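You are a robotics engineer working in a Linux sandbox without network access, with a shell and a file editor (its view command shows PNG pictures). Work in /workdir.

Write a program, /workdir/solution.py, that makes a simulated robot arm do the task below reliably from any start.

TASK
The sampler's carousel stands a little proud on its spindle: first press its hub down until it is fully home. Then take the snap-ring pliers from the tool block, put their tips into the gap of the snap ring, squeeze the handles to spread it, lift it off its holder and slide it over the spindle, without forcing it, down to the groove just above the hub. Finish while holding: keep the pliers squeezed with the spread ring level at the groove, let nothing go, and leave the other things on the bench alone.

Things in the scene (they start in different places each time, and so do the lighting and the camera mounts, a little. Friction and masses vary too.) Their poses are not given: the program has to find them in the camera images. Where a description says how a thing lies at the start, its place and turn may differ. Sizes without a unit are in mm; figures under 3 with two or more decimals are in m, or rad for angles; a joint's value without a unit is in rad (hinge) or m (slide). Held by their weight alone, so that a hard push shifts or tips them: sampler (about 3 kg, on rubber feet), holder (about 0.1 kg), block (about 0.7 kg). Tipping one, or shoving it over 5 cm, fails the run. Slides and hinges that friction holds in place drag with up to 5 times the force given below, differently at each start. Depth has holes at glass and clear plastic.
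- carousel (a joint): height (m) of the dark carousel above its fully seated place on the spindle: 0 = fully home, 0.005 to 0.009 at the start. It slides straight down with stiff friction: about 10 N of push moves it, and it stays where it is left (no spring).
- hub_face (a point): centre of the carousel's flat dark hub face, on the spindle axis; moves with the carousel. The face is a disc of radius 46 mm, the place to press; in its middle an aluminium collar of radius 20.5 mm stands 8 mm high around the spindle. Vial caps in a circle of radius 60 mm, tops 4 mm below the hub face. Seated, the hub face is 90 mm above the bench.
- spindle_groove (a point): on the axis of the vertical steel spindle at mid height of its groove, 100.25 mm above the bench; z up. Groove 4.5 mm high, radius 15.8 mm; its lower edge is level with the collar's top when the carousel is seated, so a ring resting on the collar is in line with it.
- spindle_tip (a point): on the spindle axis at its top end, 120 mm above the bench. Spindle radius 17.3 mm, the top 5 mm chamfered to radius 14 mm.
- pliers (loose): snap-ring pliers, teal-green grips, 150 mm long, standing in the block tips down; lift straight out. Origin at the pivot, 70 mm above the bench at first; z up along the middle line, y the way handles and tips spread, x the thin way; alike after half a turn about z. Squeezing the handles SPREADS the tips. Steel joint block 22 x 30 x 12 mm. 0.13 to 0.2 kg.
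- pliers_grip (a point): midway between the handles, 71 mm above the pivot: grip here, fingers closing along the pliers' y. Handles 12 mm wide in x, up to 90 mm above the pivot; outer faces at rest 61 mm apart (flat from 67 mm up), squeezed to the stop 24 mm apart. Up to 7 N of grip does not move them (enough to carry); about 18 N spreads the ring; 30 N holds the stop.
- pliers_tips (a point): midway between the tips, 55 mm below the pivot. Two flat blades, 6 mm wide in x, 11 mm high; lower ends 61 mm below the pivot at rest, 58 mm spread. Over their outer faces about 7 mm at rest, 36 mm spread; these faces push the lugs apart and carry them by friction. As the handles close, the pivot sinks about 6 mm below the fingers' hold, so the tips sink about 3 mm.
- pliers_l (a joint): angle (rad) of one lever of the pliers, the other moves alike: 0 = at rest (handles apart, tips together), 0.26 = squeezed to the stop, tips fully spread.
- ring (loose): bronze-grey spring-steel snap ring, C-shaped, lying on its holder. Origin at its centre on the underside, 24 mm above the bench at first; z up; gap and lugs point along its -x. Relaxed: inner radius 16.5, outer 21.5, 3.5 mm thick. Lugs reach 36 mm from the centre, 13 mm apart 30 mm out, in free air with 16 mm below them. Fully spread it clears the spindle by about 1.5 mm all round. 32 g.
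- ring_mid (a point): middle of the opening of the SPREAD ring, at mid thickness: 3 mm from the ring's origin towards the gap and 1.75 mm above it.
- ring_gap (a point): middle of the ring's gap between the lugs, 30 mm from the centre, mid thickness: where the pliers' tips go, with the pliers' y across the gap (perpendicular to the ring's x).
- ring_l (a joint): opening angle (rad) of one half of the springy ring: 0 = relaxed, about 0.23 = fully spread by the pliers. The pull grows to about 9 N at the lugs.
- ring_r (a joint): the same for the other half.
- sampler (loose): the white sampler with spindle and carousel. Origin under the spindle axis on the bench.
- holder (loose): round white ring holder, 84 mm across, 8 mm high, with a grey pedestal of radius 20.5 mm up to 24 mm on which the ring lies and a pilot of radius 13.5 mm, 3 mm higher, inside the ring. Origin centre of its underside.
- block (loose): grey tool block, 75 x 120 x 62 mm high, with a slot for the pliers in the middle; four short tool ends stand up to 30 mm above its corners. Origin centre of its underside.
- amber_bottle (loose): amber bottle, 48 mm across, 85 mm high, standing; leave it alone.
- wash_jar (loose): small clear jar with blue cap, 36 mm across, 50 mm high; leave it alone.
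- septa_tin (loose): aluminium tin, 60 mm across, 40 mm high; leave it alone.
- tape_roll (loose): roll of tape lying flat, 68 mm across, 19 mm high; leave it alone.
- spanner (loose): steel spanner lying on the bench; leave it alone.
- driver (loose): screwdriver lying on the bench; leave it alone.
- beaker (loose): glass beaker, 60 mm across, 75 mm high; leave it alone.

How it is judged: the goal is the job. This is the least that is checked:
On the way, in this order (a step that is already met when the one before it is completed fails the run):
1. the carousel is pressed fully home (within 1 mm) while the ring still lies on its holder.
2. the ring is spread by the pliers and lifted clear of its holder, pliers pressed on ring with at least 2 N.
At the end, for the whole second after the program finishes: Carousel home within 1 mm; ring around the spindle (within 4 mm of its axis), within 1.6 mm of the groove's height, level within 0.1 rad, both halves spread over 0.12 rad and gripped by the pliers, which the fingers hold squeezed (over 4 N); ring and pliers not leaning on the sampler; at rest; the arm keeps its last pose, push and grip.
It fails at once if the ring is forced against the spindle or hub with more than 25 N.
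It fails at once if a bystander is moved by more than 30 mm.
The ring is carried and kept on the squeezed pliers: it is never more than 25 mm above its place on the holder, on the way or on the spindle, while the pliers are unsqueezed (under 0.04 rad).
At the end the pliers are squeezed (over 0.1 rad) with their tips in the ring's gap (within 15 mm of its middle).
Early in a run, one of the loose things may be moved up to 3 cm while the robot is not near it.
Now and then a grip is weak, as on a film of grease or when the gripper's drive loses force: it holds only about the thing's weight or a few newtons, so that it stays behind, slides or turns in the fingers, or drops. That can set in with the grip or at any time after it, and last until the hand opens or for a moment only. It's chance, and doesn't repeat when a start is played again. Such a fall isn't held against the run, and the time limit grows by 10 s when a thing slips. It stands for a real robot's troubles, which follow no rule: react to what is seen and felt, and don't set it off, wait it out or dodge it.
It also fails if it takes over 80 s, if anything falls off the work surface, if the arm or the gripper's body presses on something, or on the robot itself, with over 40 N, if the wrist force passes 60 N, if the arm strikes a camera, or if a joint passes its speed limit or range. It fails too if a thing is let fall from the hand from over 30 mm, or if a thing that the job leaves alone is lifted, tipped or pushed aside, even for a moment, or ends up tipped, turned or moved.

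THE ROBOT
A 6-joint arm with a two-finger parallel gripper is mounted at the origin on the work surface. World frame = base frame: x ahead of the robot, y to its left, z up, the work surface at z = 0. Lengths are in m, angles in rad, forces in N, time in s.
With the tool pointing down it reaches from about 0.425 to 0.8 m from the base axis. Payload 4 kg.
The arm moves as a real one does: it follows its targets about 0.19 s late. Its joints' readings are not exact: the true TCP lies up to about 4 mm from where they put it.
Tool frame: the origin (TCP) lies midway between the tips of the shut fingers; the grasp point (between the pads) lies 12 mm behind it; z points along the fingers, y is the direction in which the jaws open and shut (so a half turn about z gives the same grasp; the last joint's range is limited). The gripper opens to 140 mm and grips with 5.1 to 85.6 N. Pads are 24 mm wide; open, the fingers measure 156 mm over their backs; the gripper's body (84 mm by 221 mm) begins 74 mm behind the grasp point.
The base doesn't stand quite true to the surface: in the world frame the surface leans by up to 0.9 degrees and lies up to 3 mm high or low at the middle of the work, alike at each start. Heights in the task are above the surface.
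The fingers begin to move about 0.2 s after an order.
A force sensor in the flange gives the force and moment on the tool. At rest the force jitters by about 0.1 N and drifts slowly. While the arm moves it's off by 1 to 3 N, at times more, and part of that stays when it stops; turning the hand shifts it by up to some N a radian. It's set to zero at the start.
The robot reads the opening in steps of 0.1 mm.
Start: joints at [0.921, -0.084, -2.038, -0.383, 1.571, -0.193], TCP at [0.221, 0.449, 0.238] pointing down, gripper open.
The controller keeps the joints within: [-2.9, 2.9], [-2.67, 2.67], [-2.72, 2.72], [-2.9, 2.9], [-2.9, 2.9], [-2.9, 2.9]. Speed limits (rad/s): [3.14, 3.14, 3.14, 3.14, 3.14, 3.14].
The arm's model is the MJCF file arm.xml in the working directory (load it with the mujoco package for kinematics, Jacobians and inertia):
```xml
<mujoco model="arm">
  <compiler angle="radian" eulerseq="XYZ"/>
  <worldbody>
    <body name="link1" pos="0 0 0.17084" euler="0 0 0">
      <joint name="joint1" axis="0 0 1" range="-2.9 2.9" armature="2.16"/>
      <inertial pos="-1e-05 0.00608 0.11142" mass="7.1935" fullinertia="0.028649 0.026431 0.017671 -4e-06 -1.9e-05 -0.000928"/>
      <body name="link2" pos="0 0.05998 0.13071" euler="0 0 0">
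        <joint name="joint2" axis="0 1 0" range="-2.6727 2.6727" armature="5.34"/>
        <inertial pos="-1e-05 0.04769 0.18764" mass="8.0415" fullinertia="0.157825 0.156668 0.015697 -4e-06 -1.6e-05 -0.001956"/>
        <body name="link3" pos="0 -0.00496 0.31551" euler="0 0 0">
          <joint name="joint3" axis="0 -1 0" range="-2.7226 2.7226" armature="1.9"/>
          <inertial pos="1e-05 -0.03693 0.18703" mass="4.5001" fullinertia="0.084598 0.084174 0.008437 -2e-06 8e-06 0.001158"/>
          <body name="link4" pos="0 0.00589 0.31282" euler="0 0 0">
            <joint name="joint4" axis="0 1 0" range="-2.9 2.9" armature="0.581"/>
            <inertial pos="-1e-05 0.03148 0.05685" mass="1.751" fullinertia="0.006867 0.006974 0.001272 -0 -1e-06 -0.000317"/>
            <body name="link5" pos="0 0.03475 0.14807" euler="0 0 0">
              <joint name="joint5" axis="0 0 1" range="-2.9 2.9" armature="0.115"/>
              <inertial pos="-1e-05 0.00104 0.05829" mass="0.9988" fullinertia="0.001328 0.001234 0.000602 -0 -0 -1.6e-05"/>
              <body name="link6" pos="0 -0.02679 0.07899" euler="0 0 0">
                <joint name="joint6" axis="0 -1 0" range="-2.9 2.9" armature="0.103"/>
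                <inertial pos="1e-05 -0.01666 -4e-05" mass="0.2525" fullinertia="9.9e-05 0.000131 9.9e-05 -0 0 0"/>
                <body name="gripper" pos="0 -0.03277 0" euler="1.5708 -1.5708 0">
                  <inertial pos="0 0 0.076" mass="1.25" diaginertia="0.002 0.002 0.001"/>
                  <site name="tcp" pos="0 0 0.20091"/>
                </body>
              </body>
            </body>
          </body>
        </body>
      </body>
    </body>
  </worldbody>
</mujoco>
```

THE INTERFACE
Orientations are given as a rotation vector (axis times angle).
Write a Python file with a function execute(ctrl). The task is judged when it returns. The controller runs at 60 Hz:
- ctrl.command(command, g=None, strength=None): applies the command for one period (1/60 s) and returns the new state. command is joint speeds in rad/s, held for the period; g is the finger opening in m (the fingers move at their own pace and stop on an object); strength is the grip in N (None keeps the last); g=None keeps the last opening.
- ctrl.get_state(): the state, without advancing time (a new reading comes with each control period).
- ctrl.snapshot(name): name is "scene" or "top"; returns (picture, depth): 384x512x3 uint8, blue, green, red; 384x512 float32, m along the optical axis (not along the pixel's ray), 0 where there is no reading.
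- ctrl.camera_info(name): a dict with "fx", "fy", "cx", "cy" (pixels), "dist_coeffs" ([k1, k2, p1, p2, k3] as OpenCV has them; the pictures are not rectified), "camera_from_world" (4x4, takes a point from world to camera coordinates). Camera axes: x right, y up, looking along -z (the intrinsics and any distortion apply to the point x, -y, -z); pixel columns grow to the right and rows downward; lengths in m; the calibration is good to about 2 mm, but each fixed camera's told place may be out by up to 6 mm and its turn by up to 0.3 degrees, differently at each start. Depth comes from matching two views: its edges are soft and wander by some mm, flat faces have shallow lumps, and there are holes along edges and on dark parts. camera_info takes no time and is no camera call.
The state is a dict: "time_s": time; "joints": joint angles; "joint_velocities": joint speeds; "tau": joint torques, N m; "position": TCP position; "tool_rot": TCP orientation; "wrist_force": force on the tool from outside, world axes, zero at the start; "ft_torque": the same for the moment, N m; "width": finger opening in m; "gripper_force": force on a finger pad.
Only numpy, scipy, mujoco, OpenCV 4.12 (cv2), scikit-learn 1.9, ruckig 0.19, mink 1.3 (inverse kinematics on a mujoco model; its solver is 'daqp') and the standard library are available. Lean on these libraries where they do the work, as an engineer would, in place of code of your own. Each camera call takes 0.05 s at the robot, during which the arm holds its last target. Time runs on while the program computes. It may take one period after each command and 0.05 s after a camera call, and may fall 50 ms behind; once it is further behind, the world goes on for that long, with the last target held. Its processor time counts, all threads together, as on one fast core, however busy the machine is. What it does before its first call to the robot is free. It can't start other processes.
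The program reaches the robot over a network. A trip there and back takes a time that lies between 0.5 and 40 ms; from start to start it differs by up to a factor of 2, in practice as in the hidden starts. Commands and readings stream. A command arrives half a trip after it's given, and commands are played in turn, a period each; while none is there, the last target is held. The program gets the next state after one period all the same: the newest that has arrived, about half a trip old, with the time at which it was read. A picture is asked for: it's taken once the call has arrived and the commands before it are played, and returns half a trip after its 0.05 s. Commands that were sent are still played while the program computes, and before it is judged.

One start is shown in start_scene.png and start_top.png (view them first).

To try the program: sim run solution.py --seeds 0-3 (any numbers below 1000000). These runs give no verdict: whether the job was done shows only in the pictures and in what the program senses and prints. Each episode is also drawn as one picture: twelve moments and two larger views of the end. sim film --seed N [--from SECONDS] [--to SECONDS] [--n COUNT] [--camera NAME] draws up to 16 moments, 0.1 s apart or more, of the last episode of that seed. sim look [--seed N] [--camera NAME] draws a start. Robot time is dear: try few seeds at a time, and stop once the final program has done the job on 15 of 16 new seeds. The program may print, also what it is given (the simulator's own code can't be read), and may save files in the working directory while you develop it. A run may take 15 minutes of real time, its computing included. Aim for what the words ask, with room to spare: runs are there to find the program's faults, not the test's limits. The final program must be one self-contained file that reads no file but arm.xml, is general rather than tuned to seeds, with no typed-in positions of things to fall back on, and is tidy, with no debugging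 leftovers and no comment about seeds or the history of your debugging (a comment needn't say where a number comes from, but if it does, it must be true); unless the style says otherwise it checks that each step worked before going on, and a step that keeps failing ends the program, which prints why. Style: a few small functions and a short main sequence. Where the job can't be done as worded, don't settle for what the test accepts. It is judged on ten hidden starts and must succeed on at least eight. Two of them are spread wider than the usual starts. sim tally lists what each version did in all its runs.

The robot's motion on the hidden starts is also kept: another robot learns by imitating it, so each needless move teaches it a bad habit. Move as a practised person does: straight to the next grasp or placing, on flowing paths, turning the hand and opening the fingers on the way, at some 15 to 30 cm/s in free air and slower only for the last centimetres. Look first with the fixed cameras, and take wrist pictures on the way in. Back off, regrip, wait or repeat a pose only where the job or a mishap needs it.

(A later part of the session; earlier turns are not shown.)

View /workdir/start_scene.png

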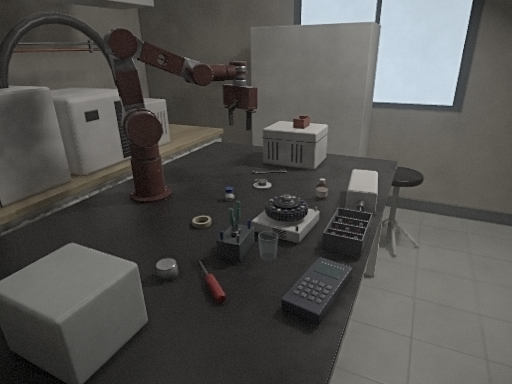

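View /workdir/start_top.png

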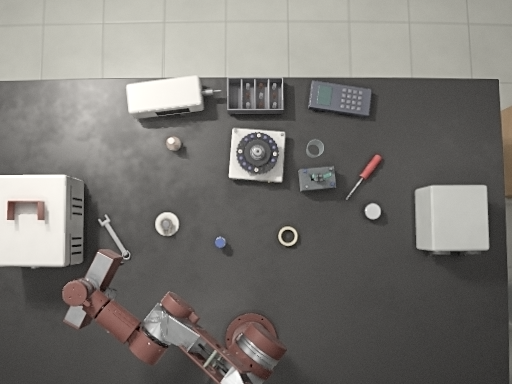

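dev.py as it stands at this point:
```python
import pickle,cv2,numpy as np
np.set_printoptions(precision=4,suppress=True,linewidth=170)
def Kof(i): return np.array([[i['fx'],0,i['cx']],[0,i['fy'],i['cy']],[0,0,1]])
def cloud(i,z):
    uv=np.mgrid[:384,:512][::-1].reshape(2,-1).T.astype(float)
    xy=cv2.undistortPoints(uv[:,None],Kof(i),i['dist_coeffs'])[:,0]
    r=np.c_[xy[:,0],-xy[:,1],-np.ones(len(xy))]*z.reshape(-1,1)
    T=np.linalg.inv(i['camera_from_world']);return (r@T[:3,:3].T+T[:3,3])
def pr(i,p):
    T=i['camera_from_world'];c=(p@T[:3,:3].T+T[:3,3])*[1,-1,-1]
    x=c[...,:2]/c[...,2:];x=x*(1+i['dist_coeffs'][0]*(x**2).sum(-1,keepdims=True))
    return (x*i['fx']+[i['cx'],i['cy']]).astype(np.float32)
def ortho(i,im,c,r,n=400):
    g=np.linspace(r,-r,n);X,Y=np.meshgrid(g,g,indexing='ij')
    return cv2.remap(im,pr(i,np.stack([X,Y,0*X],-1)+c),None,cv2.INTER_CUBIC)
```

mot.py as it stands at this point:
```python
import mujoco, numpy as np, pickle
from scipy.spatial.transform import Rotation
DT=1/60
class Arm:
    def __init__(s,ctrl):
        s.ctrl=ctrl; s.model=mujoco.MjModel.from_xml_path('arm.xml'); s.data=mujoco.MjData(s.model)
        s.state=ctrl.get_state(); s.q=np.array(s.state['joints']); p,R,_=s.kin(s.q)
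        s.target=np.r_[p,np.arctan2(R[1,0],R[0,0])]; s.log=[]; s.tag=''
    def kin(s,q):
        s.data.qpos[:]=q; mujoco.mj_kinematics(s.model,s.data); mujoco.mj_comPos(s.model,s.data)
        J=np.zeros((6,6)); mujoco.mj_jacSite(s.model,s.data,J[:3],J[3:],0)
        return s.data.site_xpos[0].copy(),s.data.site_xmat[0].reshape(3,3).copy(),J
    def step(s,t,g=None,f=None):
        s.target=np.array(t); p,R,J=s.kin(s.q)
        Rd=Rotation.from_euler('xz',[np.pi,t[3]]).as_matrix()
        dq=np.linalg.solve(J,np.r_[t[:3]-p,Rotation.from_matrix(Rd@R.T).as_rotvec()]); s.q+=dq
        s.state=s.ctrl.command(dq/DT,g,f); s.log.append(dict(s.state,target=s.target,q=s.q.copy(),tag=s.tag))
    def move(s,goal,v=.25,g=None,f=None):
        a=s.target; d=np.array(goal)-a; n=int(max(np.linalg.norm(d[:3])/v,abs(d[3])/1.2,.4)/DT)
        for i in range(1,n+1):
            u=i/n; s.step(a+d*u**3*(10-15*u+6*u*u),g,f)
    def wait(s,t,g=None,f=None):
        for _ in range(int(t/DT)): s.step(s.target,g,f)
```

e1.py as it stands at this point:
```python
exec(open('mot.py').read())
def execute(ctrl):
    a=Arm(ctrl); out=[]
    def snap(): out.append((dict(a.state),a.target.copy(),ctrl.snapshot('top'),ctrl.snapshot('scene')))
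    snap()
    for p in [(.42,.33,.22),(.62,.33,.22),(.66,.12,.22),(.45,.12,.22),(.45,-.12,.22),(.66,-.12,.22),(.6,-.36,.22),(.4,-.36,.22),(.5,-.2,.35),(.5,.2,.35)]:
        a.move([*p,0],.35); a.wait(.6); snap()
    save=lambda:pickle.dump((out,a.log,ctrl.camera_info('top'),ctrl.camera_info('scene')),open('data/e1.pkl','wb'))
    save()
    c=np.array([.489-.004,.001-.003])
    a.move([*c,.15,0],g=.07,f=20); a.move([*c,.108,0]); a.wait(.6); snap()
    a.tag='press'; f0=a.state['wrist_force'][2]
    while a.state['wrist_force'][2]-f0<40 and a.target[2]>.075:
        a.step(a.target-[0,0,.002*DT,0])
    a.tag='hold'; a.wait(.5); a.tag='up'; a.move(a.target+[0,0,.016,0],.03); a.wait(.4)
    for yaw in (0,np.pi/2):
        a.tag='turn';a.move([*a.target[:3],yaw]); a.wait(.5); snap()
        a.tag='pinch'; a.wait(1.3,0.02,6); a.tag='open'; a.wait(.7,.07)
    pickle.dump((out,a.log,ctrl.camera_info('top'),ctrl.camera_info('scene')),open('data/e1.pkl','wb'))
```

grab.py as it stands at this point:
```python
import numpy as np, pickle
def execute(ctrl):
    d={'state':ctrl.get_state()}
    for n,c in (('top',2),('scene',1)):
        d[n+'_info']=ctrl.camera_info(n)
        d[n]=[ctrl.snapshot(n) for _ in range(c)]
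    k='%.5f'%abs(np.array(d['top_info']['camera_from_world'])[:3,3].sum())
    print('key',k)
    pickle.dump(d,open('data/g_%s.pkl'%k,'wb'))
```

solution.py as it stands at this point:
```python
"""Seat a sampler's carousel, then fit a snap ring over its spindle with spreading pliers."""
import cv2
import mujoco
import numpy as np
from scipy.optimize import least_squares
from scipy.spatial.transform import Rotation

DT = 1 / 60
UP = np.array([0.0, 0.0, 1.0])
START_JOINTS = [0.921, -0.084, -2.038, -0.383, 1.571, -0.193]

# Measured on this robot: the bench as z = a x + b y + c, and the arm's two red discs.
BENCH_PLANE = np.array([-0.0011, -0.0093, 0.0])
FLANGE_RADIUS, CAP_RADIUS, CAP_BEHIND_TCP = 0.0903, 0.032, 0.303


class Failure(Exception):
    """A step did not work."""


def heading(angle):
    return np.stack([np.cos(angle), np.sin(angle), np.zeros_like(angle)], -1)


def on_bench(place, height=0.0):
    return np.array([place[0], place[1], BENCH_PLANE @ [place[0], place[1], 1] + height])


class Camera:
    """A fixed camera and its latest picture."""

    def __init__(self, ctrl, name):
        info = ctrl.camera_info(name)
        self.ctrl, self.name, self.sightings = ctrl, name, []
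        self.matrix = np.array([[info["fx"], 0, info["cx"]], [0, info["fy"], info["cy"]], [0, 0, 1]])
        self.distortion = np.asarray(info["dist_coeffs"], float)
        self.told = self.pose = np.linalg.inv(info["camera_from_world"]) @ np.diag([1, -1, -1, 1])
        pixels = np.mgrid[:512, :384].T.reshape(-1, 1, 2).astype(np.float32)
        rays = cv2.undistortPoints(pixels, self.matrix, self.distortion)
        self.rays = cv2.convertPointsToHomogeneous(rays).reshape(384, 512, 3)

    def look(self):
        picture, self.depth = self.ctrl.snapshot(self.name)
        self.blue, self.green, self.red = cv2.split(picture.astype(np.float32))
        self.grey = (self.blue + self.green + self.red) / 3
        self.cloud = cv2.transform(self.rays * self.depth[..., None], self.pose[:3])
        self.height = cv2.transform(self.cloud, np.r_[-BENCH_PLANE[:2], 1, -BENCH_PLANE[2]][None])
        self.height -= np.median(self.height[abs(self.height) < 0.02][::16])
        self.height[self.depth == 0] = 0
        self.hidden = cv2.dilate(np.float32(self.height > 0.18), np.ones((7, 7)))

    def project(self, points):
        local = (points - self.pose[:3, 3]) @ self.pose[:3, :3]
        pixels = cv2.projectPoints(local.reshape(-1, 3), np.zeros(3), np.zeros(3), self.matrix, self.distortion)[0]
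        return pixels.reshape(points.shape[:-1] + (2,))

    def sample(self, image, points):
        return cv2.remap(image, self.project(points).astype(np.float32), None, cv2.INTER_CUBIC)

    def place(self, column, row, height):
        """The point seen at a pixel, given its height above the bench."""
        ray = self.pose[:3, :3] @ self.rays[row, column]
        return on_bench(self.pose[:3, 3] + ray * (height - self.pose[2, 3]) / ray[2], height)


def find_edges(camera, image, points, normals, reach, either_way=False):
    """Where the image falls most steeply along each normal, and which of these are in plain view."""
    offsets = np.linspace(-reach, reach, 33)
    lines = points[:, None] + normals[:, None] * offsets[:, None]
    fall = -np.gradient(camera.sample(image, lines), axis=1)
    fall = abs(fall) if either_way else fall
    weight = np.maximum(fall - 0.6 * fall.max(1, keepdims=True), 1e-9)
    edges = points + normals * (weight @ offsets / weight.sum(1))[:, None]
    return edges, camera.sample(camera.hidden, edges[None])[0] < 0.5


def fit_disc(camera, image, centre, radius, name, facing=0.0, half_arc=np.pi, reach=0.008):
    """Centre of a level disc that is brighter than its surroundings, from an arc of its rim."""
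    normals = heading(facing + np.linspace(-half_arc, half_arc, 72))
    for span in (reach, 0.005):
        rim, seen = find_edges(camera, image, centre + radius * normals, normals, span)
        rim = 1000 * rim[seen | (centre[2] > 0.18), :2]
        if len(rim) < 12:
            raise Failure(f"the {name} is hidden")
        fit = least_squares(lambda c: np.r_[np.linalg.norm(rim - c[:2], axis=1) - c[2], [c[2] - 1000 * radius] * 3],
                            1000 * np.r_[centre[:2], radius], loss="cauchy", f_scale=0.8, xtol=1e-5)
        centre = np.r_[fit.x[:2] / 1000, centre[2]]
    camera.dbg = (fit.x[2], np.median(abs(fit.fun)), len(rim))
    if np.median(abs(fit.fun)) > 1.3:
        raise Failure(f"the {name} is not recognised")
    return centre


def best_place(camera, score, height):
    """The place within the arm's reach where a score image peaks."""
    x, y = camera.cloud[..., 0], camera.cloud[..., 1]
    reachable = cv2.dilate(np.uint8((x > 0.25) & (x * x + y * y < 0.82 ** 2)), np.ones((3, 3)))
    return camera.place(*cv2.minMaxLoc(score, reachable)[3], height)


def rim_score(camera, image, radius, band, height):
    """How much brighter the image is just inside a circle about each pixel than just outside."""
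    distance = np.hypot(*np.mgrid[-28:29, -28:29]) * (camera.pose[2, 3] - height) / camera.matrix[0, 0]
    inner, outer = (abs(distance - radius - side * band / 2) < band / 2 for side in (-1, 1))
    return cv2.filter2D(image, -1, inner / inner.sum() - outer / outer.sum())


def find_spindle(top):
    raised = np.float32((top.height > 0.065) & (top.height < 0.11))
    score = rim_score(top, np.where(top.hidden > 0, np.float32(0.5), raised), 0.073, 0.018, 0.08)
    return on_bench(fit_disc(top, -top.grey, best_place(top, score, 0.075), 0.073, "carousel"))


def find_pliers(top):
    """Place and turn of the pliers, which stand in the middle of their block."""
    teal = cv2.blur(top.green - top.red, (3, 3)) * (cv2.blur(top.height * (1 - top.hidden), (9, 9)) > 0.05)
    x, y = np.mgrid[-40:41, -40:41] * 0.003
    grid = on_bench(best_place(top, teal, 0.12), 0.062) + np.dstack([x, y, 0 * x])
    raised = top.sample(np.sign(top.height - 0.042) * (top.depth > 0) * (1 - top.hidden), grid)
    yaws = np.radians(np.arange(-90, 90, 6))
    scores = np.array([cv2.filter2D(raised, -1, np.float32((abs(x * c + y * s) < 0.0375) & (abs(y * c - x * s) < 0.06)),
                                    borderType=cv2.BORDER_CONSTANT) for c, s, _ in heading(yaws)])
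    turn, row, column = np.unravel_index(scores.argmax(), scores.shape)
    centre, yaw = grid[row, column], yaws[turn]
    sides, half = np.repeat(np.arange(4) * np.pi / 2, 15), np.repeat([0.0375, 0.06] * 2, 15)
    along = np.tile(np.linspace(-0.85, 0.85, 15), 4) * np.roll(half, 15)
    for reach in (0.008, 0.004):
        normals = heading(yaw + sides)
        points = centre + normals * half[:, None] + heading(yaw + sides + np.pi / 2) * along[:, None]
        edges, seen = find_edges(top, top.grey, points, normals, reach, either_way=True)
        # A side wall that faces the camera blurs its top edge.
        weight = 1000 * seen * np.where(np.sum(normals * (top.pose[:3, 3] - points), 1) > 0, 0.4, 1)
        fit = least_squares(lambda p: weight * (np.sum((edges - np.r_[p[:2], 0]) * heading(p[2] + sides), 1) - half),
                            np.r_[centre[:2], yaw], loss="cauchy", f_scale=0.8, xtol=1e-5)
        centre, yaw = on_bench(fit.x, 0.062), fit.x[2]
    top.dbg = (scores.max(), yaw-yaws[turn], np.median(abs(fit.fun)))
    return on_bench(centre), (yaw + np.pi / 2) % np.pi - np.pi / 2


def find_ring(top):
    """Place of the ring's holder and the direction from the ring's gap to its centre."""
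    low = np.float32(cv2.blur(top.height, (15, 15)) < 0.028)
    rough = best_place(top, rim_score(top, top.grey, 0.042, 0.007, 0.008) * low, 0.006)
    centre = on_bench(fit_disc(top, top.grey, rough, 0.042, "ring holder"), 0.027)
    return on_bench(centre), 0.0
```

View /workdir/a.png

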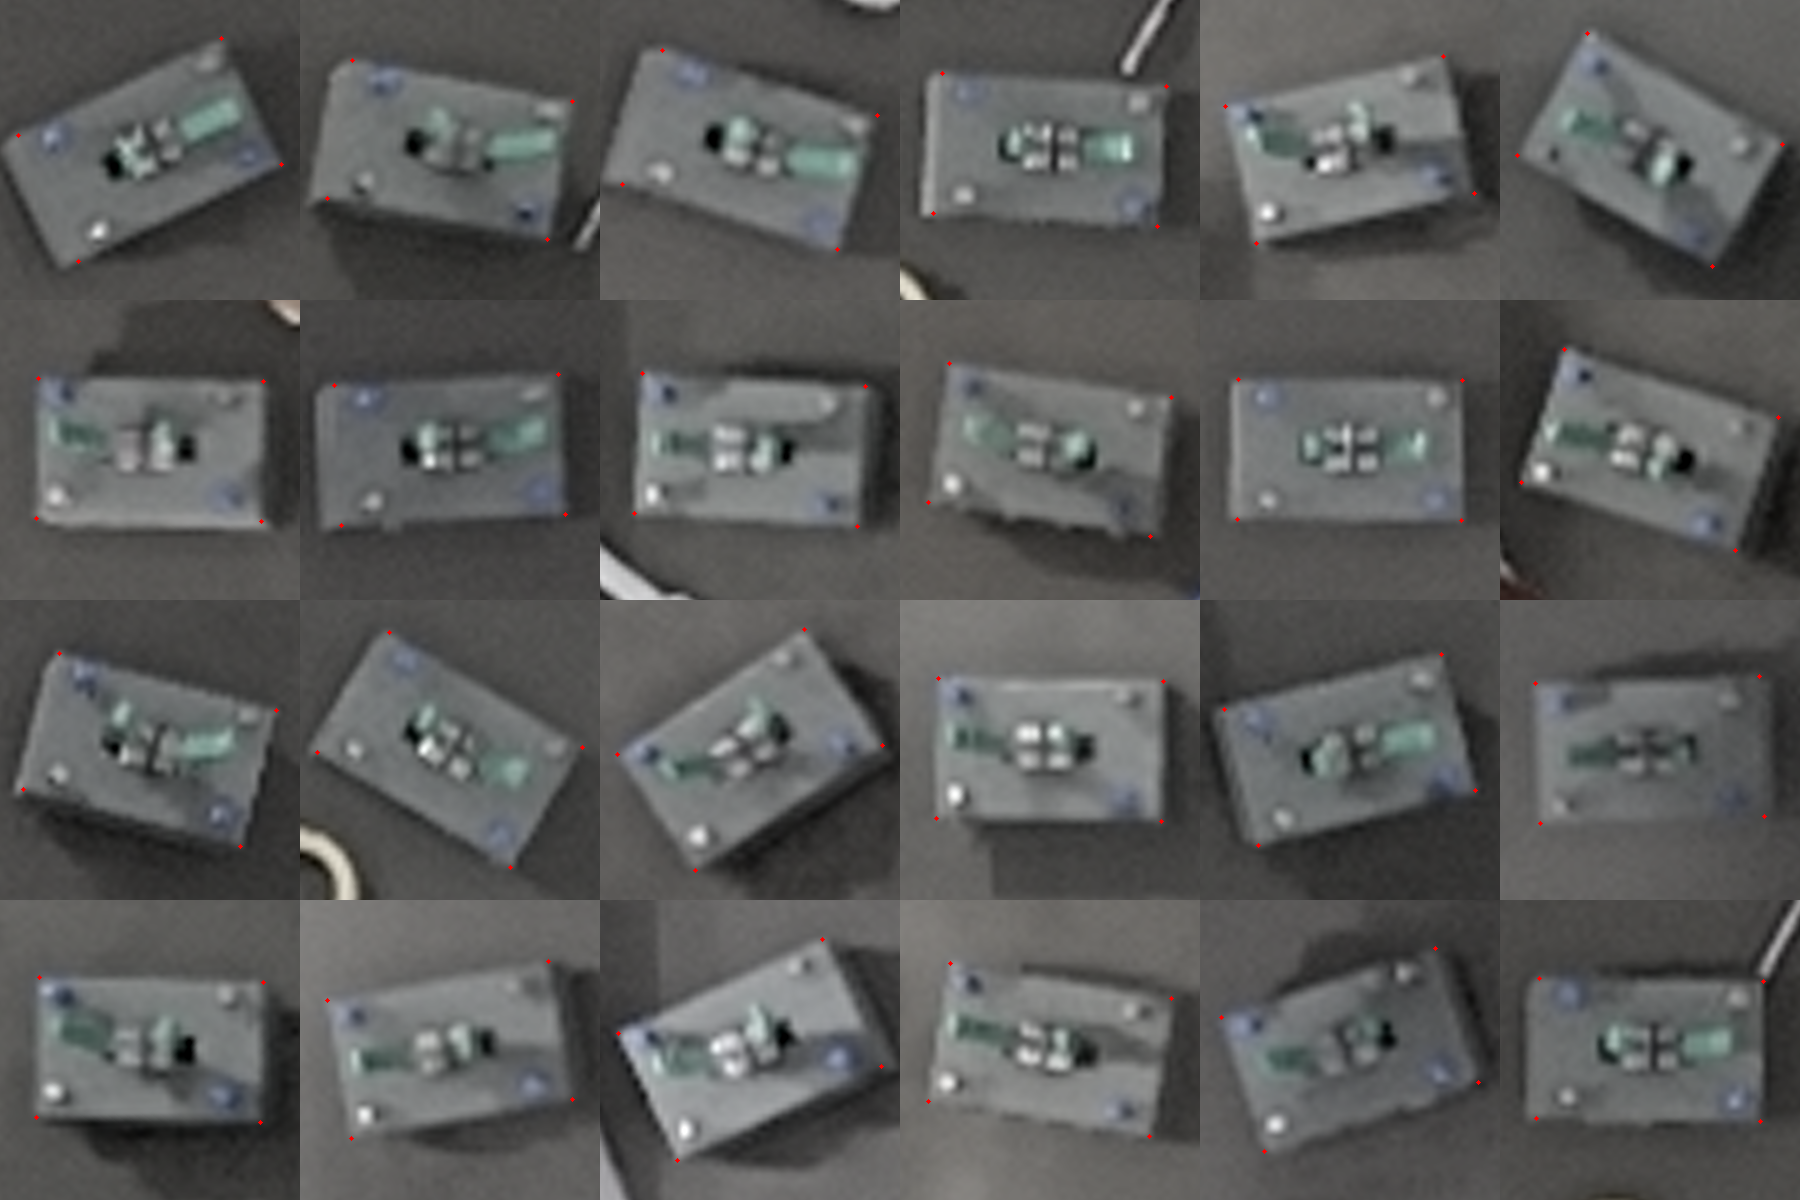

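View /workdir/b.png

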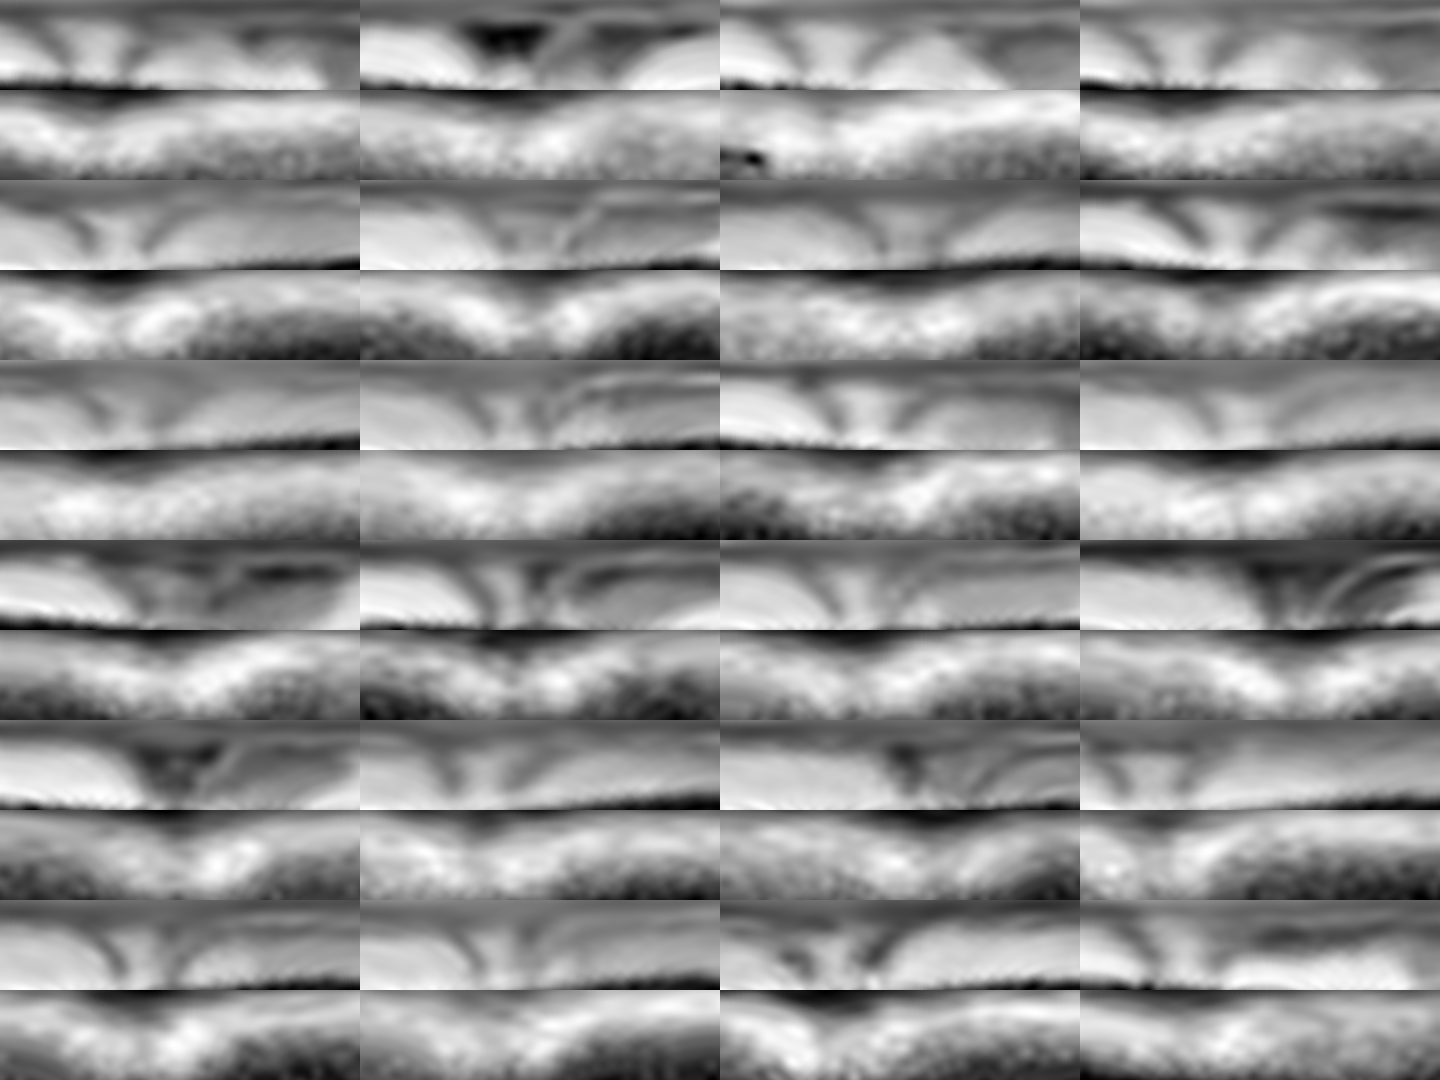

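```bash
cd /workdir; cat > v.py <<'E'
from dev import *
from solution import *
class C:
    def __init__(s,d,j):s.d=d;s.j=j
    def camera_info(s,n):return s.d[n+'_info']
    def snapshot(s,n):return s.d[n][s.j]
S=[]
for k in range(24):
  d=pickle.load(open(f'data/s{k}.pkl','rb'))
  for j in (0,1):
    c=Camera(C(d,j),'top');c.look();h,_=find_ring(c)
    x,y=np.mgrid[-51:52:1.5,-51:52:1.5];g=on_bench(h,.027)+np.dstack([x,y,0*x])/1e3
    off=(c.pose[:3,3]-h)[:2]/c.pose[2,3]*19
    S.append((c.sample(c.red-c.blue,g),c.sample(c.grey,g),(np.hypot(x-off[0],y-off[1])<40)&(c.sample(c.red,g)<250),c,h,d['top'][j][0],d['top_info']))
def model(p,sh):
    co,si=np.cos(p[2]),np.sin(p[2]);u=(x-p[0])*co+(y-p[1])*si;v=abs((y-p[1])*co-(x-p[0])*si)
    arc=np.minimum(2.5-abs(np.hypot(u,v)-19),u+sh[0])
    lug=np.minimum(sh[1]-abs(v-sh[2]-sh[3]*(u+30)),np.minimum(u+sh[5],-sh[0]+1.5-u))
    return np.clip(np.maximum(arc,lug)/1.5+.5,0,1)
def res(p,s,sh):
    b=lambda a:cv2.GaussianBlur(np.float64(a),(0,0),sh[4]/1.5)[s[2]]
    A=np.c_[b(model(p,sh)),b(np.clip((20.5-np.hypot(x-p[0],y-p[1]))/1.5+.5,0,1)*(1-model(p,sh))),b(s[1]),np.ones(s[2].sum())]
    w=np.linalg.lstsq(A,s[0][s[2]],rcond=None)[0];res.w=w
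    return A@w-s[0][s[2]]
sh=np.array([11,2.2,9,.33,4,36.])
for it in range(3):
    P=[]
    for s in S:
        y0=min(np.radians(np.arange(-180,180,10)),key=lambda a:(res([0,0,a],s,sh)**2).sum())
        P.append(least_squares(res,[0,0,y0],args=(s,sh),x_scale=[1,1,.03]).x)
    if it<2: f=least_squares(lambda sh:np.concatenate([res(p,s,sh) for p,s in zip(P,S)]),sh,diff_step=1e-3);sh=f.x;print(sh,f.fun.std())
A=[]
for k in range(24):
    p,q=P[2*k],P[2*k+1];s=S[2*k];r=res(p,s,sh);print(k,p.round(3),(q-p).round(3),res.w.round(2),r.std().round(2))
    o=ortho(s[6],s[5],on_bench(s[4],.027),.045,300);m=cv2.resize(model(p,sh)[4:-4,4:-4][::-1,::-1],(305,305))[2:302,2:302]
    cv2.drawContours(o,cv2.findContours(np.uint8(m>.5),1,1)[0],-1,(0,0,255),1);A.append(o)
cv2.imwrite('a.png',np.vstack([np.hstack(A[i:i+6]) for i in range(0,24,6)]))
E
python v.py
```

View /workdir/a.png

```text
[11.4097  2.7533  9.5891  0.2891  7.4804 36.7899] 0.45173179401429103
[11.4097  2.7533  9.5891  0.2891  7.4804 36.7899] 0.444846553288131
0 [ 0.712 -0.444 -0.719] [-0.007 -0.072  0.01 ] [22.14 -6.91  0.01  5.56] 0.46
1 [ 1.126  0.683 -0.208] [ 0.004  0.066 -0.009] [21.98 -8.46  0.02  5.17] 0.46
2 [ 0.451 -0.118 -0.577] [-0.022 -0.222 -0.03 ] [24.62 -3.15  0.01  5.56] 0.55
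3 [ 1.46  -0.182 -0.652] [-0.607 -0.202 -0.028] [21.25 -7.6   0.02  6.1 ] 0.47
4 [ 0.709  1.496 -0.523] [-0.01   0.005  0.026] [22.61 -6.22  0.03  3.22] 0.41
5 [ 0.388  0.037 -0.068] [ 0.012 -0.052  0.001] [23.01 -3.53  0.01  2.5 ] 0.38
6 [-0.563  1.619  0.099] [ 0.027 -0.121 -0.003] [17.79 -6.53  0.04  2.27] 0.39
7 [ 1.52   0.695 -0.219] [-0.254  0.075 -0.013] [23.86 -5.58 -0.01  5.81] 0.48
8 [ 0.415  0.728 -0.426] [0.285 0.24  0.033] [ 18.07 -10.07   0.05   2.05] 0.43
9 [ 0.136  0.141 -0.23 ] [ 0.153 -0.111 -0.001] [21.99 -3.4   0.05  3.06] 0.45
10 [ 1.09  -0.702 -0.268] [-0.359  0.204  0.014] [21.68 -3.99 -0.    7.04] 0.52
11 [ 0.829  1.452 -0.151] [-0.148 -0.052  0.002] [19.66 -7.15  0.05  2.3 ] 0.42
12 [ 1.516 -0.109 -0.111] [ 0.165 -0.142  0.035] [23.22 -6.5   0.    5.  ] 0.51
13 [-0.284  0.394 -0.199] [0.03  0.073 0.009] [21.89 -4.82 -0.    5.38] 0.48
14 [ 0.76   0.87  -0.312] [0.158 0.06  0.016] [21.39 -6.1   0.02  3.08] 0.44
15 [-0.122  0.096  0.334] [-0.127 -0.28  -0.007] [20.81 -5.59  0.01  4.68] 0.43
16 [-0.324 -0.226 -0.029] [-0.132  0.116  0.016] [22.21 -5.5  -0.01  6.31] 0.46
17 [ 0.193 -1.155 -0.54 ] [-0.217  0.262 -0.01 ] [18.96 -5.59  0.04  0.96] 0.43
18 [0.379 0.308 0.286] [0.441 0.336 0.017] [19.59 -6.06  0.02  1.98] 0.45
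19 [ 0.068  1.083 -0.941] [-0.138 -0.266 -0.035] [20.8  -2.14  0.02  1.71] 0.37
20 [-1.004  0.36  -0.346] [0.463 0.218 0.034] [21.15 -4.04  0.    2.92] 0.4
21 [-0.807  1.583 -0.338] [-0.059 -0.381 -0.014] [21.93 -0.94  0.01  3.34] 0.47
22 [-0.281  0.559 -0.561] [ 0.172 -0.054  0.005] [18.28 -4.37  0.01  2.72] 0.38
23 [ 0.807 -0.54  -0.623] [ 0.003 -0.076 -0.022] [19.91 -4.76  0.05  2.18] 0.42
```

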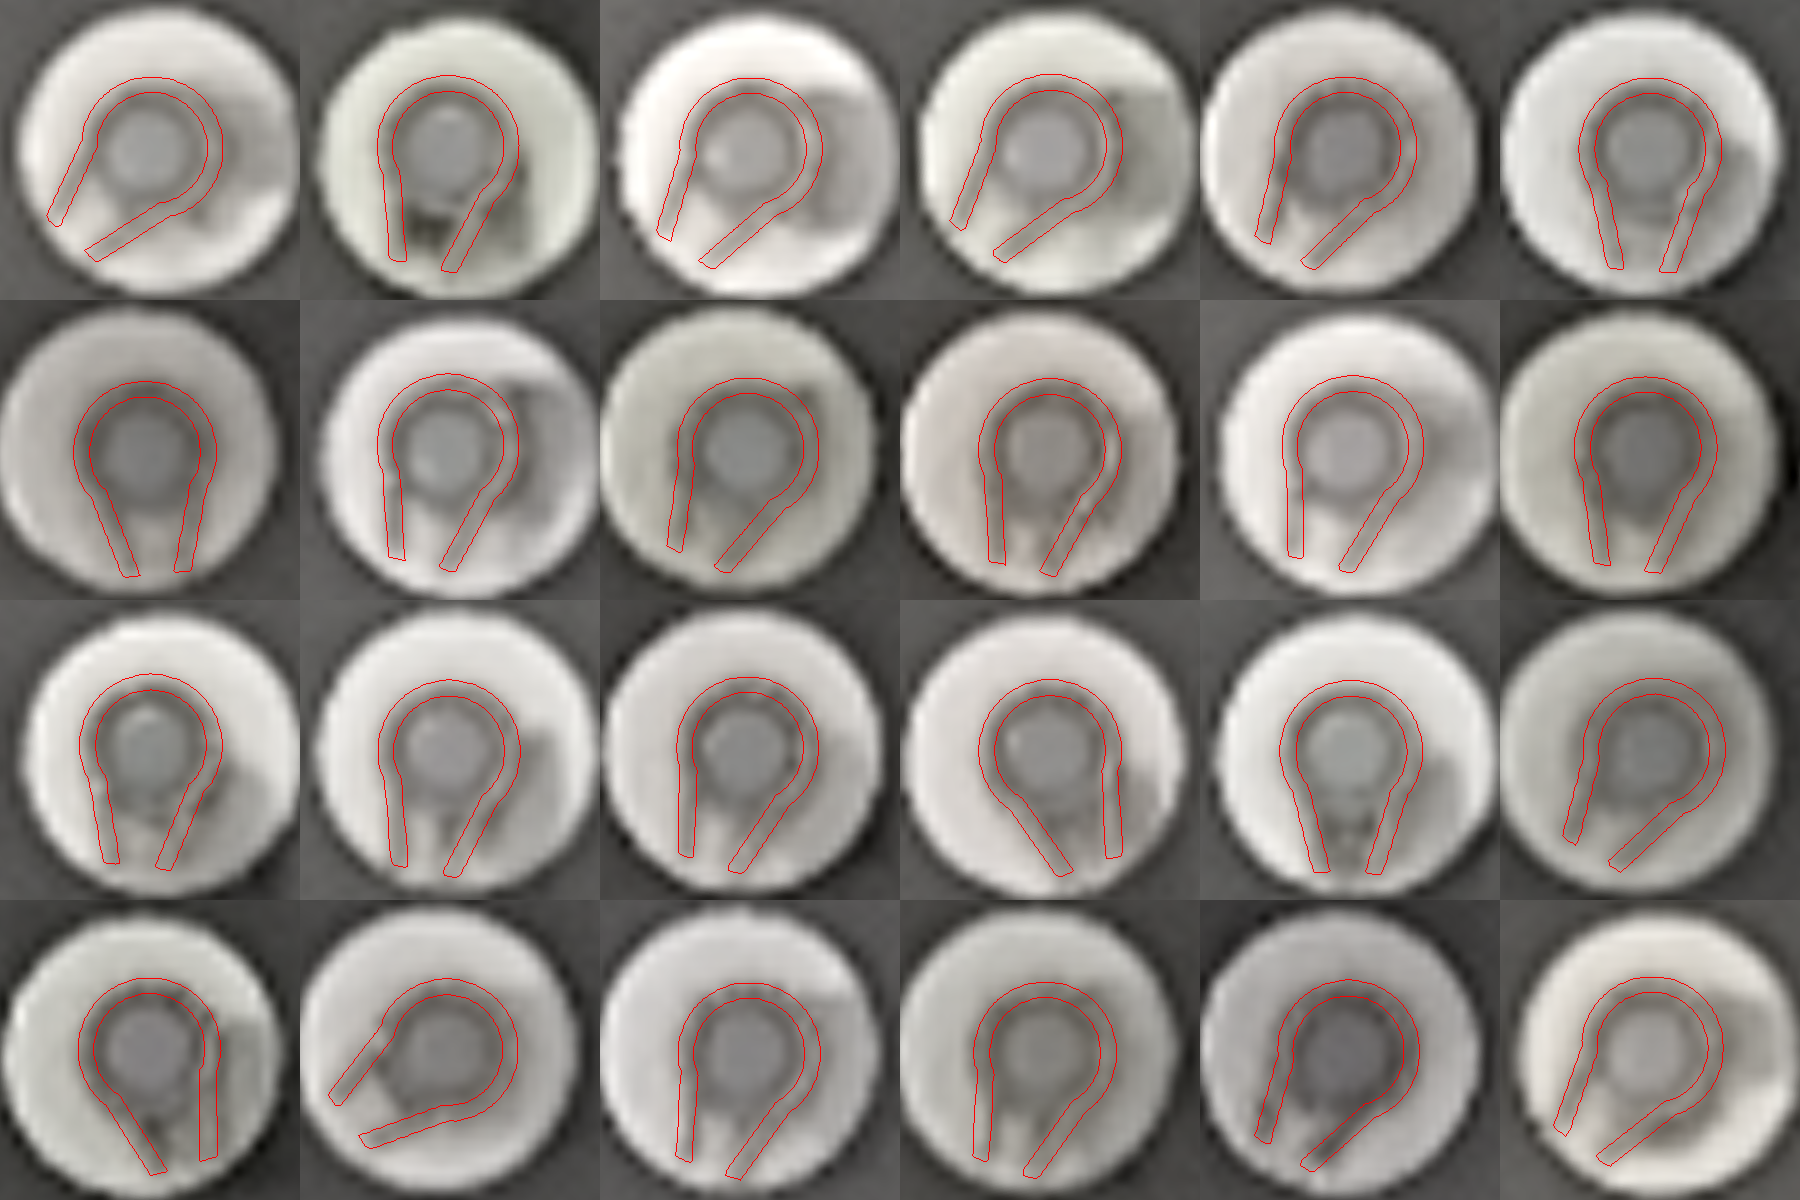

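```bash
cd /workdir; cat > v2.py <<'E'
from dev import *
from mot import *
o,L,ti,si=pickle.load(open('data/e1.pkl','rb'))
class C:
    def get_state(s):return o[0][0]
a=Arm(C());L=[l for l in L if l['tag']]
def av(t0,t1):
    S=[l for l in L if t0<l['time_s']<t1];m=lambda k:np.mean([l[k] for l in S],0)
    return m('joints')-m('q'),m('wrist_force'),m('q'),m('tau')
for A,B in (((23,24),(29.15,29.35)),((31,31.4),(32,32.5)),((35,35.4),(36,36.6))):
    e0,f0,q,t0=av(*A);e1,f1,q,t1=av(*B);J=a.kin(q)[2];tau=J[:3].T@(f1-f0);print(tau,t0-t1,(e1-e0)*1e3,tau/(e1-e0),sep='\n');print()
E
python v2.py
python - <<'E'
s=open('solution.py').read()
s=s.replace('''    return on_bench(centre), 0.0
''','''    # Shadows fall among the lugs, so match the ring's bronze tint, which the camera blurs.
    x, y = np.mgrid[-51:52:1.5, -51:52:1.5]
    radius = np.hypot(x, y)
    body = np.minimum(2.5 - abs(radius - 19), x + 11.4)
    lugs = np.minimum(2.75 - abs(abs(y) - 9.6 - 0.29 * (x + 30)), 13.45 - abs(x + 23.35))
    ring = np.clip(np.maximum(body, lugs) / 1.5 + 0.5, 0, 1)
    grid = centre + np.dstack([x, y, 0 * x]) / 1000
    usable = (radius < 38) & (top.sample(top.red, grid) < 250)
    tint, grey = top.sample(top.red - top.blue, grid)[usable], top.sample(top.grey, grid)
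    ring, pedestal, grey = (cv2.GaussianBlur(np.float32(a), (0, 0), 5) for a in (ring, (radius < 20.5) * (1 - ring), grey))

    def match(yaw):
        turn = cv2.getRotationMatrix2D((34, 34), np.degrees(yaw), 1)
        layers = [cv2.warpAffine(a, turn, x.shape) for a in (ring, pedestal)] + [grey, np.ones_like(x)]
        return np.linalg.lstsq(np.dstack(layers)[usable], tint, rcond=None)[:2]

    yaw = 0.0
    for span in (np.pi, 0.3, 0.04):
        yaw = min(yaw + np.linspace(-span, span, 17), key=lambda a: match(a)[1])
    top.dbg = match(yaw)
    if match(yaw)[0][0] < 10:
        raise Failure("the ring is not seen on its holder")
    return on_bench(centre), yaw


def calibrate(top, arm):
    """Take a picture with the arm at rest and correct the camera's pose from the arm's own discs."""
    top.look()
    arm.step()
    if not top.sightings:
        bench = top.cloud[(abs(top.height) < 0.014) & (top.depth > 0)][::4]
        top.slope = np.linalg.lstsq(np.c_[bench[:, :2], np.ones(len(bench))], bench[:, 2], rcond=None)[0][:2]
        flange = fit_disc(top, top.red - top.green, np.zeros(3), FLANGE_RADIUS, "arm's base", 0.3, 1.4, 0.02)
        top.sightings.append((np.zeros(3), top.project(flange), 3.0))
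    cap = arm.position - Rotation.from_rotvec(arm.state["tool_rot"]).apply(CAP_BEHIND_TCP * UP)
    first = len(top.sightings) == 1
    seen = fit_disc(top, top.red - top.green, cap, CAP_RADIUS, "wrist", arm.joints[0], 2.2, 0.018 if first else 0.007)
    top.sightings.append((cap, top.project(seen), 3.0 if first else 6.0))
    print('cap', ((seen - cap) * 1e3)[:2].round(2))

    def misfit(shift):
        top.pose = top.told.copy()
        top.pose[:3, :3] = Rotation.from_rotvec(shift[3:]).as_matrix() @ top.told[:3, :3]
        top.pose[:3, 3] += shift[:3]
        lean = top.slope + [-shift[4], shift[3]] - BENCH_PLANE[:2]
        return np.concatenate([w * (top.project(p) - pixel) for p, pixel, w in top.sightings] + [lean / 0.001, shift / 0.005])

    fit = least_squares(misfit, np.zeros(6), method="lm")
    misfit(fit.x)
    print('cam', (fit.x * 1e3).round(1), round(fit.cost, 1))


class Arm:
    """Moves the downward-pointing hand through poses (x, y, z, yaw)."""

    def __init__(self, ctrl):
        self.model = mujoco.MjModel.from_xml_path("arm.xml")
        self.data = mujoco.MjData(self.model)
        self.joints = np.array(START_JOINTS)
        position, rotation, _ = self.kinematics()
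        self.target = np.r_[position, np.arctan2(rotation[1, 0], rotation[0, 0])]
        self.ctrl, self.state, self.grip = ctrl, ctrl.get_state(), (None, None)
        self.forces = [self.state["wrist_force"]]

    @property
    def position(self):
        return np.array(self.state["position"])

    def force(self, readings=4):
        return np.mean(self.forces[-readings:], axis=0)

    def kinematics(self):
        self.data.qpos[:] = self.joints
        mujoco.mj_fwdPosition(self.model, self.data)
        jacobian = np.zeros((6, 6))
        mujoco.mj_jacSite(self.model, self.data, jacobian[:3], jacobian[3:], 0)
        return self.data.site_xpos[0], self.data.site_xmat[0].reshape(3, 3), jacobian

    def step(self):
        """Head for the target for one period."""
        position, rotation, jacobian = self.kinematics()
        turn = Rotation.from_euler("xz", [np.pi, self.target[3]]) * Rotation.from_matrix(rotation.T)
        speeds = np.linalg.solve(jacobian, np.r_[self.target[:3] - position, turn.as_rotvec()]) / DT
        speeds /= max(1, abs(speeds).max() / 2.4)
        self.joints += speeds * DT
        self.state = self.ctrl.command(speeds, *self.grip)
        self.forces.append(self.state["wrist_force"])

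    def wait(self, seconds):
        for _ in range(round(seconds / DT)):
            self.step()

    def move(self, *poses, speed=0.25):
        """Flow through poses: smooth legs, each of which begins before the last has ended."""
        start = self.target
        legs = np.diff([start, *poses], axis=0)
        lengths = np.maximum(np.linalg.norm(legs[:, :3], axis=1), 0.2 * abs(legs[:, 3]))
        times = 0.3 + lengths / speed
        begins = np.r_[0, np.cumsum(times[:-1] - 0.5 * np.minimum(times[:-1], times[1:]))]
        for time in np.arange(DT, begins[-1] + times[-1] + DT, DT):
            share = np.clip((time - begins) / times, 0, 1)
            self.target = start + (share * share * (3 - 2 * share)) @ legs
            self.step()

    def above(self, height):
        """The present pose at another height above the bench."""
        return pose(on_bench(self.target), height, self.target[3])


def pose(place, height, yaw):
    return np.r_[place + height * UP, yaw]


def press_hub(arm, top):
    spindle = find_spindle(top)
    arm.grip = (0.062, 40)
    arm.move(pose(spindle, 0.19, 0), pose(spindle, 0.135, 0))
    arm.wait(0.1)
    calibrate(top, arm)
    spindle = find_spindle(top)
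    print('spindle', spindle)
    rest = arm.force(8)
    arm.move(pose(spindle, HUB + 0.0105, 0))
    jacobian = arm.kinematics()[2][:3]
    give = (jacobian / JOINT_STIFFNESS) @ jacobian[2]
    drag = 0.0
    while True:
        push = arm.force(2)[2] - rest[2]
        proud = arm.position[2] - spindle[2] - HUB
        if proud > 0.0025:
            drag = max(drag, push)
        elif push > drag + 5:
            break
        if np.linalg.norm(arm.force(1)) > 55 or proud < -0.004:
            raise Failure("the carousel does not go home")
        arm.target[:2] = spindle[:2] - give[:2] * max(push, 0)
        arm.target[2] -= 0.0002 * (60 - push) * DT
        arm.step()
    print('press', drag, push, proud)
    arm.target[:3] = arm.position
    arm.wait(0.1)
    top.look()
    return spindle


def take_pliers(arm, top):
    block, yaw = find_pliers(top)
    print('block', block, yaw, top.dbg)
    arm.grip = (0.1, 20)
    arm.move(arm.above(0.18), pose(block, 0.185, yaw), pose(block, GRIP_HEIGHT, yaw))
    arm.grip = (0.03, CARRY_GRIP)
    arm.wait(0.35)
    calibrate(top, arm)
    ring = find_ring(top)
    print('ring', ring, top.dbg)
    arm.wait(0.2)
    print('width', arm.state['width'])
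    return ring


def take_ring(arm, top, holder, yaw):
    gap = holder - 0.03 * heading(yaw)
    arm.move(arm.above(0.27), pose(gap, 0.27, yaw), pose(gap, RING_HEIGHT + TIPS + 0.018, yaw))
    arm.move(pose(gap, RING_HEIGHT + TIPS, yaw), speed=0.03)
    arm.wait(0.2)
    calibrate(top, arm)
    for width in np.linspace(0.06, 0.015, 60):
        arm.grip = (width, SQUEEZE_GRIP)
        arm.step()
    arm.wait(0.3)
    print('width', arm.state['width'], (arm.position - arm.target[:3]) * 1e3)


def execute(ctrl):
    arm, top = Arm(ctrl), Camera(ctrl, "top")
    calibrate(top, arm)
    press_hub(arm, top)
    holder, yaw = take_pliers(arm, top)
    take_ring(arm, top, holder, yaw)
    spindle = find_spindle(top)
    print('spindle', spindle, top.dbg)
    return arm, top, spindle, yaw
''')
s=s.replace('''

class Failure''','''JOINT_STIFFNESS = np.array([470, 4000, 4000, 4000, 4000, 4000])
HUB, GRIP_HEIGHT, RING_HEIGHT, TIPS = 0.09, 0.129, 0.02575, 0.1155
CARRY_GRIP, SQUEEZE_GRIP = 6.8, 35


class Failure''')
open('solution.py','w').write(s)
E
```

```text
[  5.1901 -12.9696  -2.2164  -0.218    0.8425  -0.    ]
[  1.2496 -12.7322  -0.8318  -0.7142  -0.6205   1.0637]
[ 1.9628 -4.2936 -1.4163 -2.8108 -4.2551  6.5081]
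[2644.2355 3020.6772 1564.853    77.5677 -197.999    -0.0042]

[-5.8544  2.1369  0.3548 -0.0638 -2.8609  0.    ]
[-5.7281  0.0714  0.8344 -0.0074 -2.7836 -0.0014]
[ -4.8675   0.4424   0.5312   0.0026 -14.1907  -0.1369]
[  1202.7581   4830.5487    668.009  -24922.1676    201.6074     -0.023 ]

[-0.5995  1.0678  3.0023 -1.4141  0.2858 -0.    ]
[ 0.029  -0.3969  0.4166 -0.2227  0.484  -0.1246]
[-0.105   0.3027  0.7664 -1.3945  2.4476 -1.0431]
[5712.0737 3527.0845 3917.5386 1014.059   116.7608    0.0009]
```

```bash
cd /workdir; python - <<'E'
s=open('solution.py').read()
s=s.replace("[470, 4000, 4000, 4000, 4000, 4000]","[1200, 3000, 1500, 250, 200, 160]").replace("0.1155","0.116")
s=s.replace("give[:2] * max(push, 0)","give[:2] / give[2] * (arm.position[2] - arm.target[2])").replace("0.0002 * (60","0.0003 * (60")
s=s.replace("""        arm.grip = (width, SQUEEZE_GRIP)
""","""        arm.grip = (width, SQUEEZE_GRIP)
        arm.target[2] = gap[2] + RING_HEIGHT + TIPS + np.interp(width, [0.036, 0.054], [0.002, 0])
""")
open('solution.py','w').write(s)
E
cat > harness.py <<'E'
import pickle, numpy as np
S={}
exec(open('solution.py').read(),S)
class Proxy:
    def __init__(s,c): s.c=c; s.log=[]; s.pics=[]; s.info={n:c.camera_info(n) for n in ('top','scene')}; s.tag=''; s.arm=None
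    def camera_info(s,n): return s.info[n]
    def get_state(s): return s.c.get_state()
    def command(s,v,g=None,strength=None):
        import sys
        f=sys._getframe(1); arm=f.f_locals['self']
        while f.f_code.co_name in ('step','move','wait'): f=f.f_back
        st=s.c.command(v,g,strength); s.log.append(dict(st,target=arm.target.copy(),g=g,tag=f.f_code.co_name)); return st
    def snapshot(s,n):
        r=s.c.snapshot(n); s.pics.append((n,len(s.log),r)); return r
    def save(s):
        k='%.5f'%abs(np.array(s.info['top']['camera_from_world'])[:3,3].sum()); print('key',k)
        pickle.dump((s.log,s.pics,s.info),open('data/g_%s.pkl'%k,'wb'))
E
cat > e2.py <<'E'
exec(open('harness.py').read())
def execute(ctrl):
    p=Proxy(ctrl); pose=S['pose']; heading=S['heading']
    try:
        arm,top,sp,yaw=S['execute'](p); p.snapshot('scene')
        at=sp-.025*heading(yaw); H=.118
        arm.move(arm.above(.27),pose(at,.27,yaw),pose(at,H+.128,yaw)); arm.wait(.8); p.snapshot('scene'); S['calibrate'](top,arm)
        def down():
            f0=arm.force(20)
            while arm.target[2]>sp[2]+H+.108:
                arm.target[2]-=.006/60; arm.step()
                if arm.force(6)[2]-f0[2]>1.0: print('blocked',(arm.position[2]-sp[2]-H)*1e3,arm.force(6)-f0); return False
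            return True
        ok=down(); arm.wait(.5); p.snapshot('scene')
        def probe(d,lim=.007):
            t0=arm.target.copy(); f0=arm.force(20)
            while -(arm.force(8)-f0)@d<.7 and np.linalg.norm(arm.target-t0)<lim: arm.target[:3]+=d*.003/60; arm.step()
            r=(arm.position-sp)@d*1e3; arm.move(t0); arm.wait(.6); return r
        if ok:
            r=[probe(heading(yaw+a)) for a in (0,np.pi,np.pi/2,-np.pi/2)]
            print('PROBE x %.2f +-%.2f y %.2f +-%.2f'%((r[0]-r[1])/2,(r[0]+r[1])/2,(r[2]-r[3])/2,(r[2]+r[3])/2))
            arm.move(pose(sp+heading(yaw)*(r[0]-r[1])/2e3+heading(yaw+np.pi/2)*(r[2]-r[3])/2e3,H+.104,yaw)); arm.wait(.5)
            print('PROBE z',-probe(-S['UP'],.012)-99.75)
    finally: p.save()
E
cat > go.sh <<'E'
sim run $1 --seeds $2 > out.txt; awk '/^seed [0-9]+:/{s=$2;sub(":","",s)} /key /{system("mv data/g_"$2".pkl data/r"s".pkl")}' out.txt; grep -v -e 'key ' -e printed: out.txt
E
bash go.sh e2.py 0-1
```

```text
seed 0: stopped at 2.93 s: the program stopped with an error, or used up its computing time (2.93 s)
  peaks (forces smoothed over 0.04 s; joint_speed as a share of its limit): {'wrist_N': 1.21, 'joint_speed': 0.25}
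    Traceback (most recent call last):
      File "/workdir/e2.py", line 5, in execute
        arm,top,sp,yaw=S['execute'](p); p.snapshot('scene')
                       ~~~~~~~~~~~~^^^
      File "<string>", line 325, in execute
      File "<string>", line 267, in press_hub
      File "<string>", line 114, in find_spindle
      File "<string>", line 93, in fit_disc
    Failure: the carousel is not recognised
    cap [7.49 1.79]
    cam [-3.9  0.1  0.6 -0.7 -0.1  7.5] 1.7
    cap [-0.36  0.27]
    cam [-3.6 -0.2  1.4 -0.7 -0.1  7.5] 1.8
seed 1: ran (40.27 s)
  peaks (forces smoothed over 0.04 s; joint_speed as a share of its limit): {'wrist_N': 42.39, 'joint_speed': 0.26}
    cap [-2.19  7.78]
    cam [ 2.7 -2.2  2.  -4.  -1.4  5. ] 1.5
    cap [-0.33  2.05]
    cam [ 2.5 -4.1  5.4 -3.7 -1.6  3.3] 2.5
    spindle [ 4.74827898e-01 -3.86026994e-02 -1.63305583e-04]
    press 10.643529337358997 18.770775325713178 0.00062282401449891
    block [ 0.52648185 -0.41092278  0.00324245] -0.18265721675296676 (np.float32(894.0796), np.float64(0.02678229348635283), np.float64(0.21657228001148235))
    cap [ 1.39 -0.56]
    cam [ 2.2 -3.9  3.8 -3.8 -1.6  1.9] 3.7
    ring (array([ 0.64592399,  0.26621056, -0.00318627]), np.float64(-0.28519908169872416)) (array([ 2.24201568e+01, -9.03295757e+00,  1.34004855e-02,  6.54241568e+00]), array([625.46445296]))
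    width 0.062130000000000005
    cap [ 1.37 -0.87]
    cam [ 1.7 -3.7  4.  -3.8 -1.7  3.2] 6.6
    width 0.024089000000000003 [-0.02843191  0.28581886 -0.02631968]
    spindle [ 4.73440103e-01 -3.87318865e-02 -1.60577569e-04] (np.float64(73.0624350364345), np.float64(0.5834877915296062), 72)
    cap [-0.84  0.26]
    cam [ 2.4 -4.   4.  -3.7 -1.3  3.3] 8.1
    PROBE x -24.96 +-6.38 y 0.17 +-6.42
    PROBE z 114.27839280057833
seed 0 drawn, picture: /workdir/pics/film_28_0.png
seed 1 drawn, picture: /workdir/pics/film_28_1.png
2 run
```

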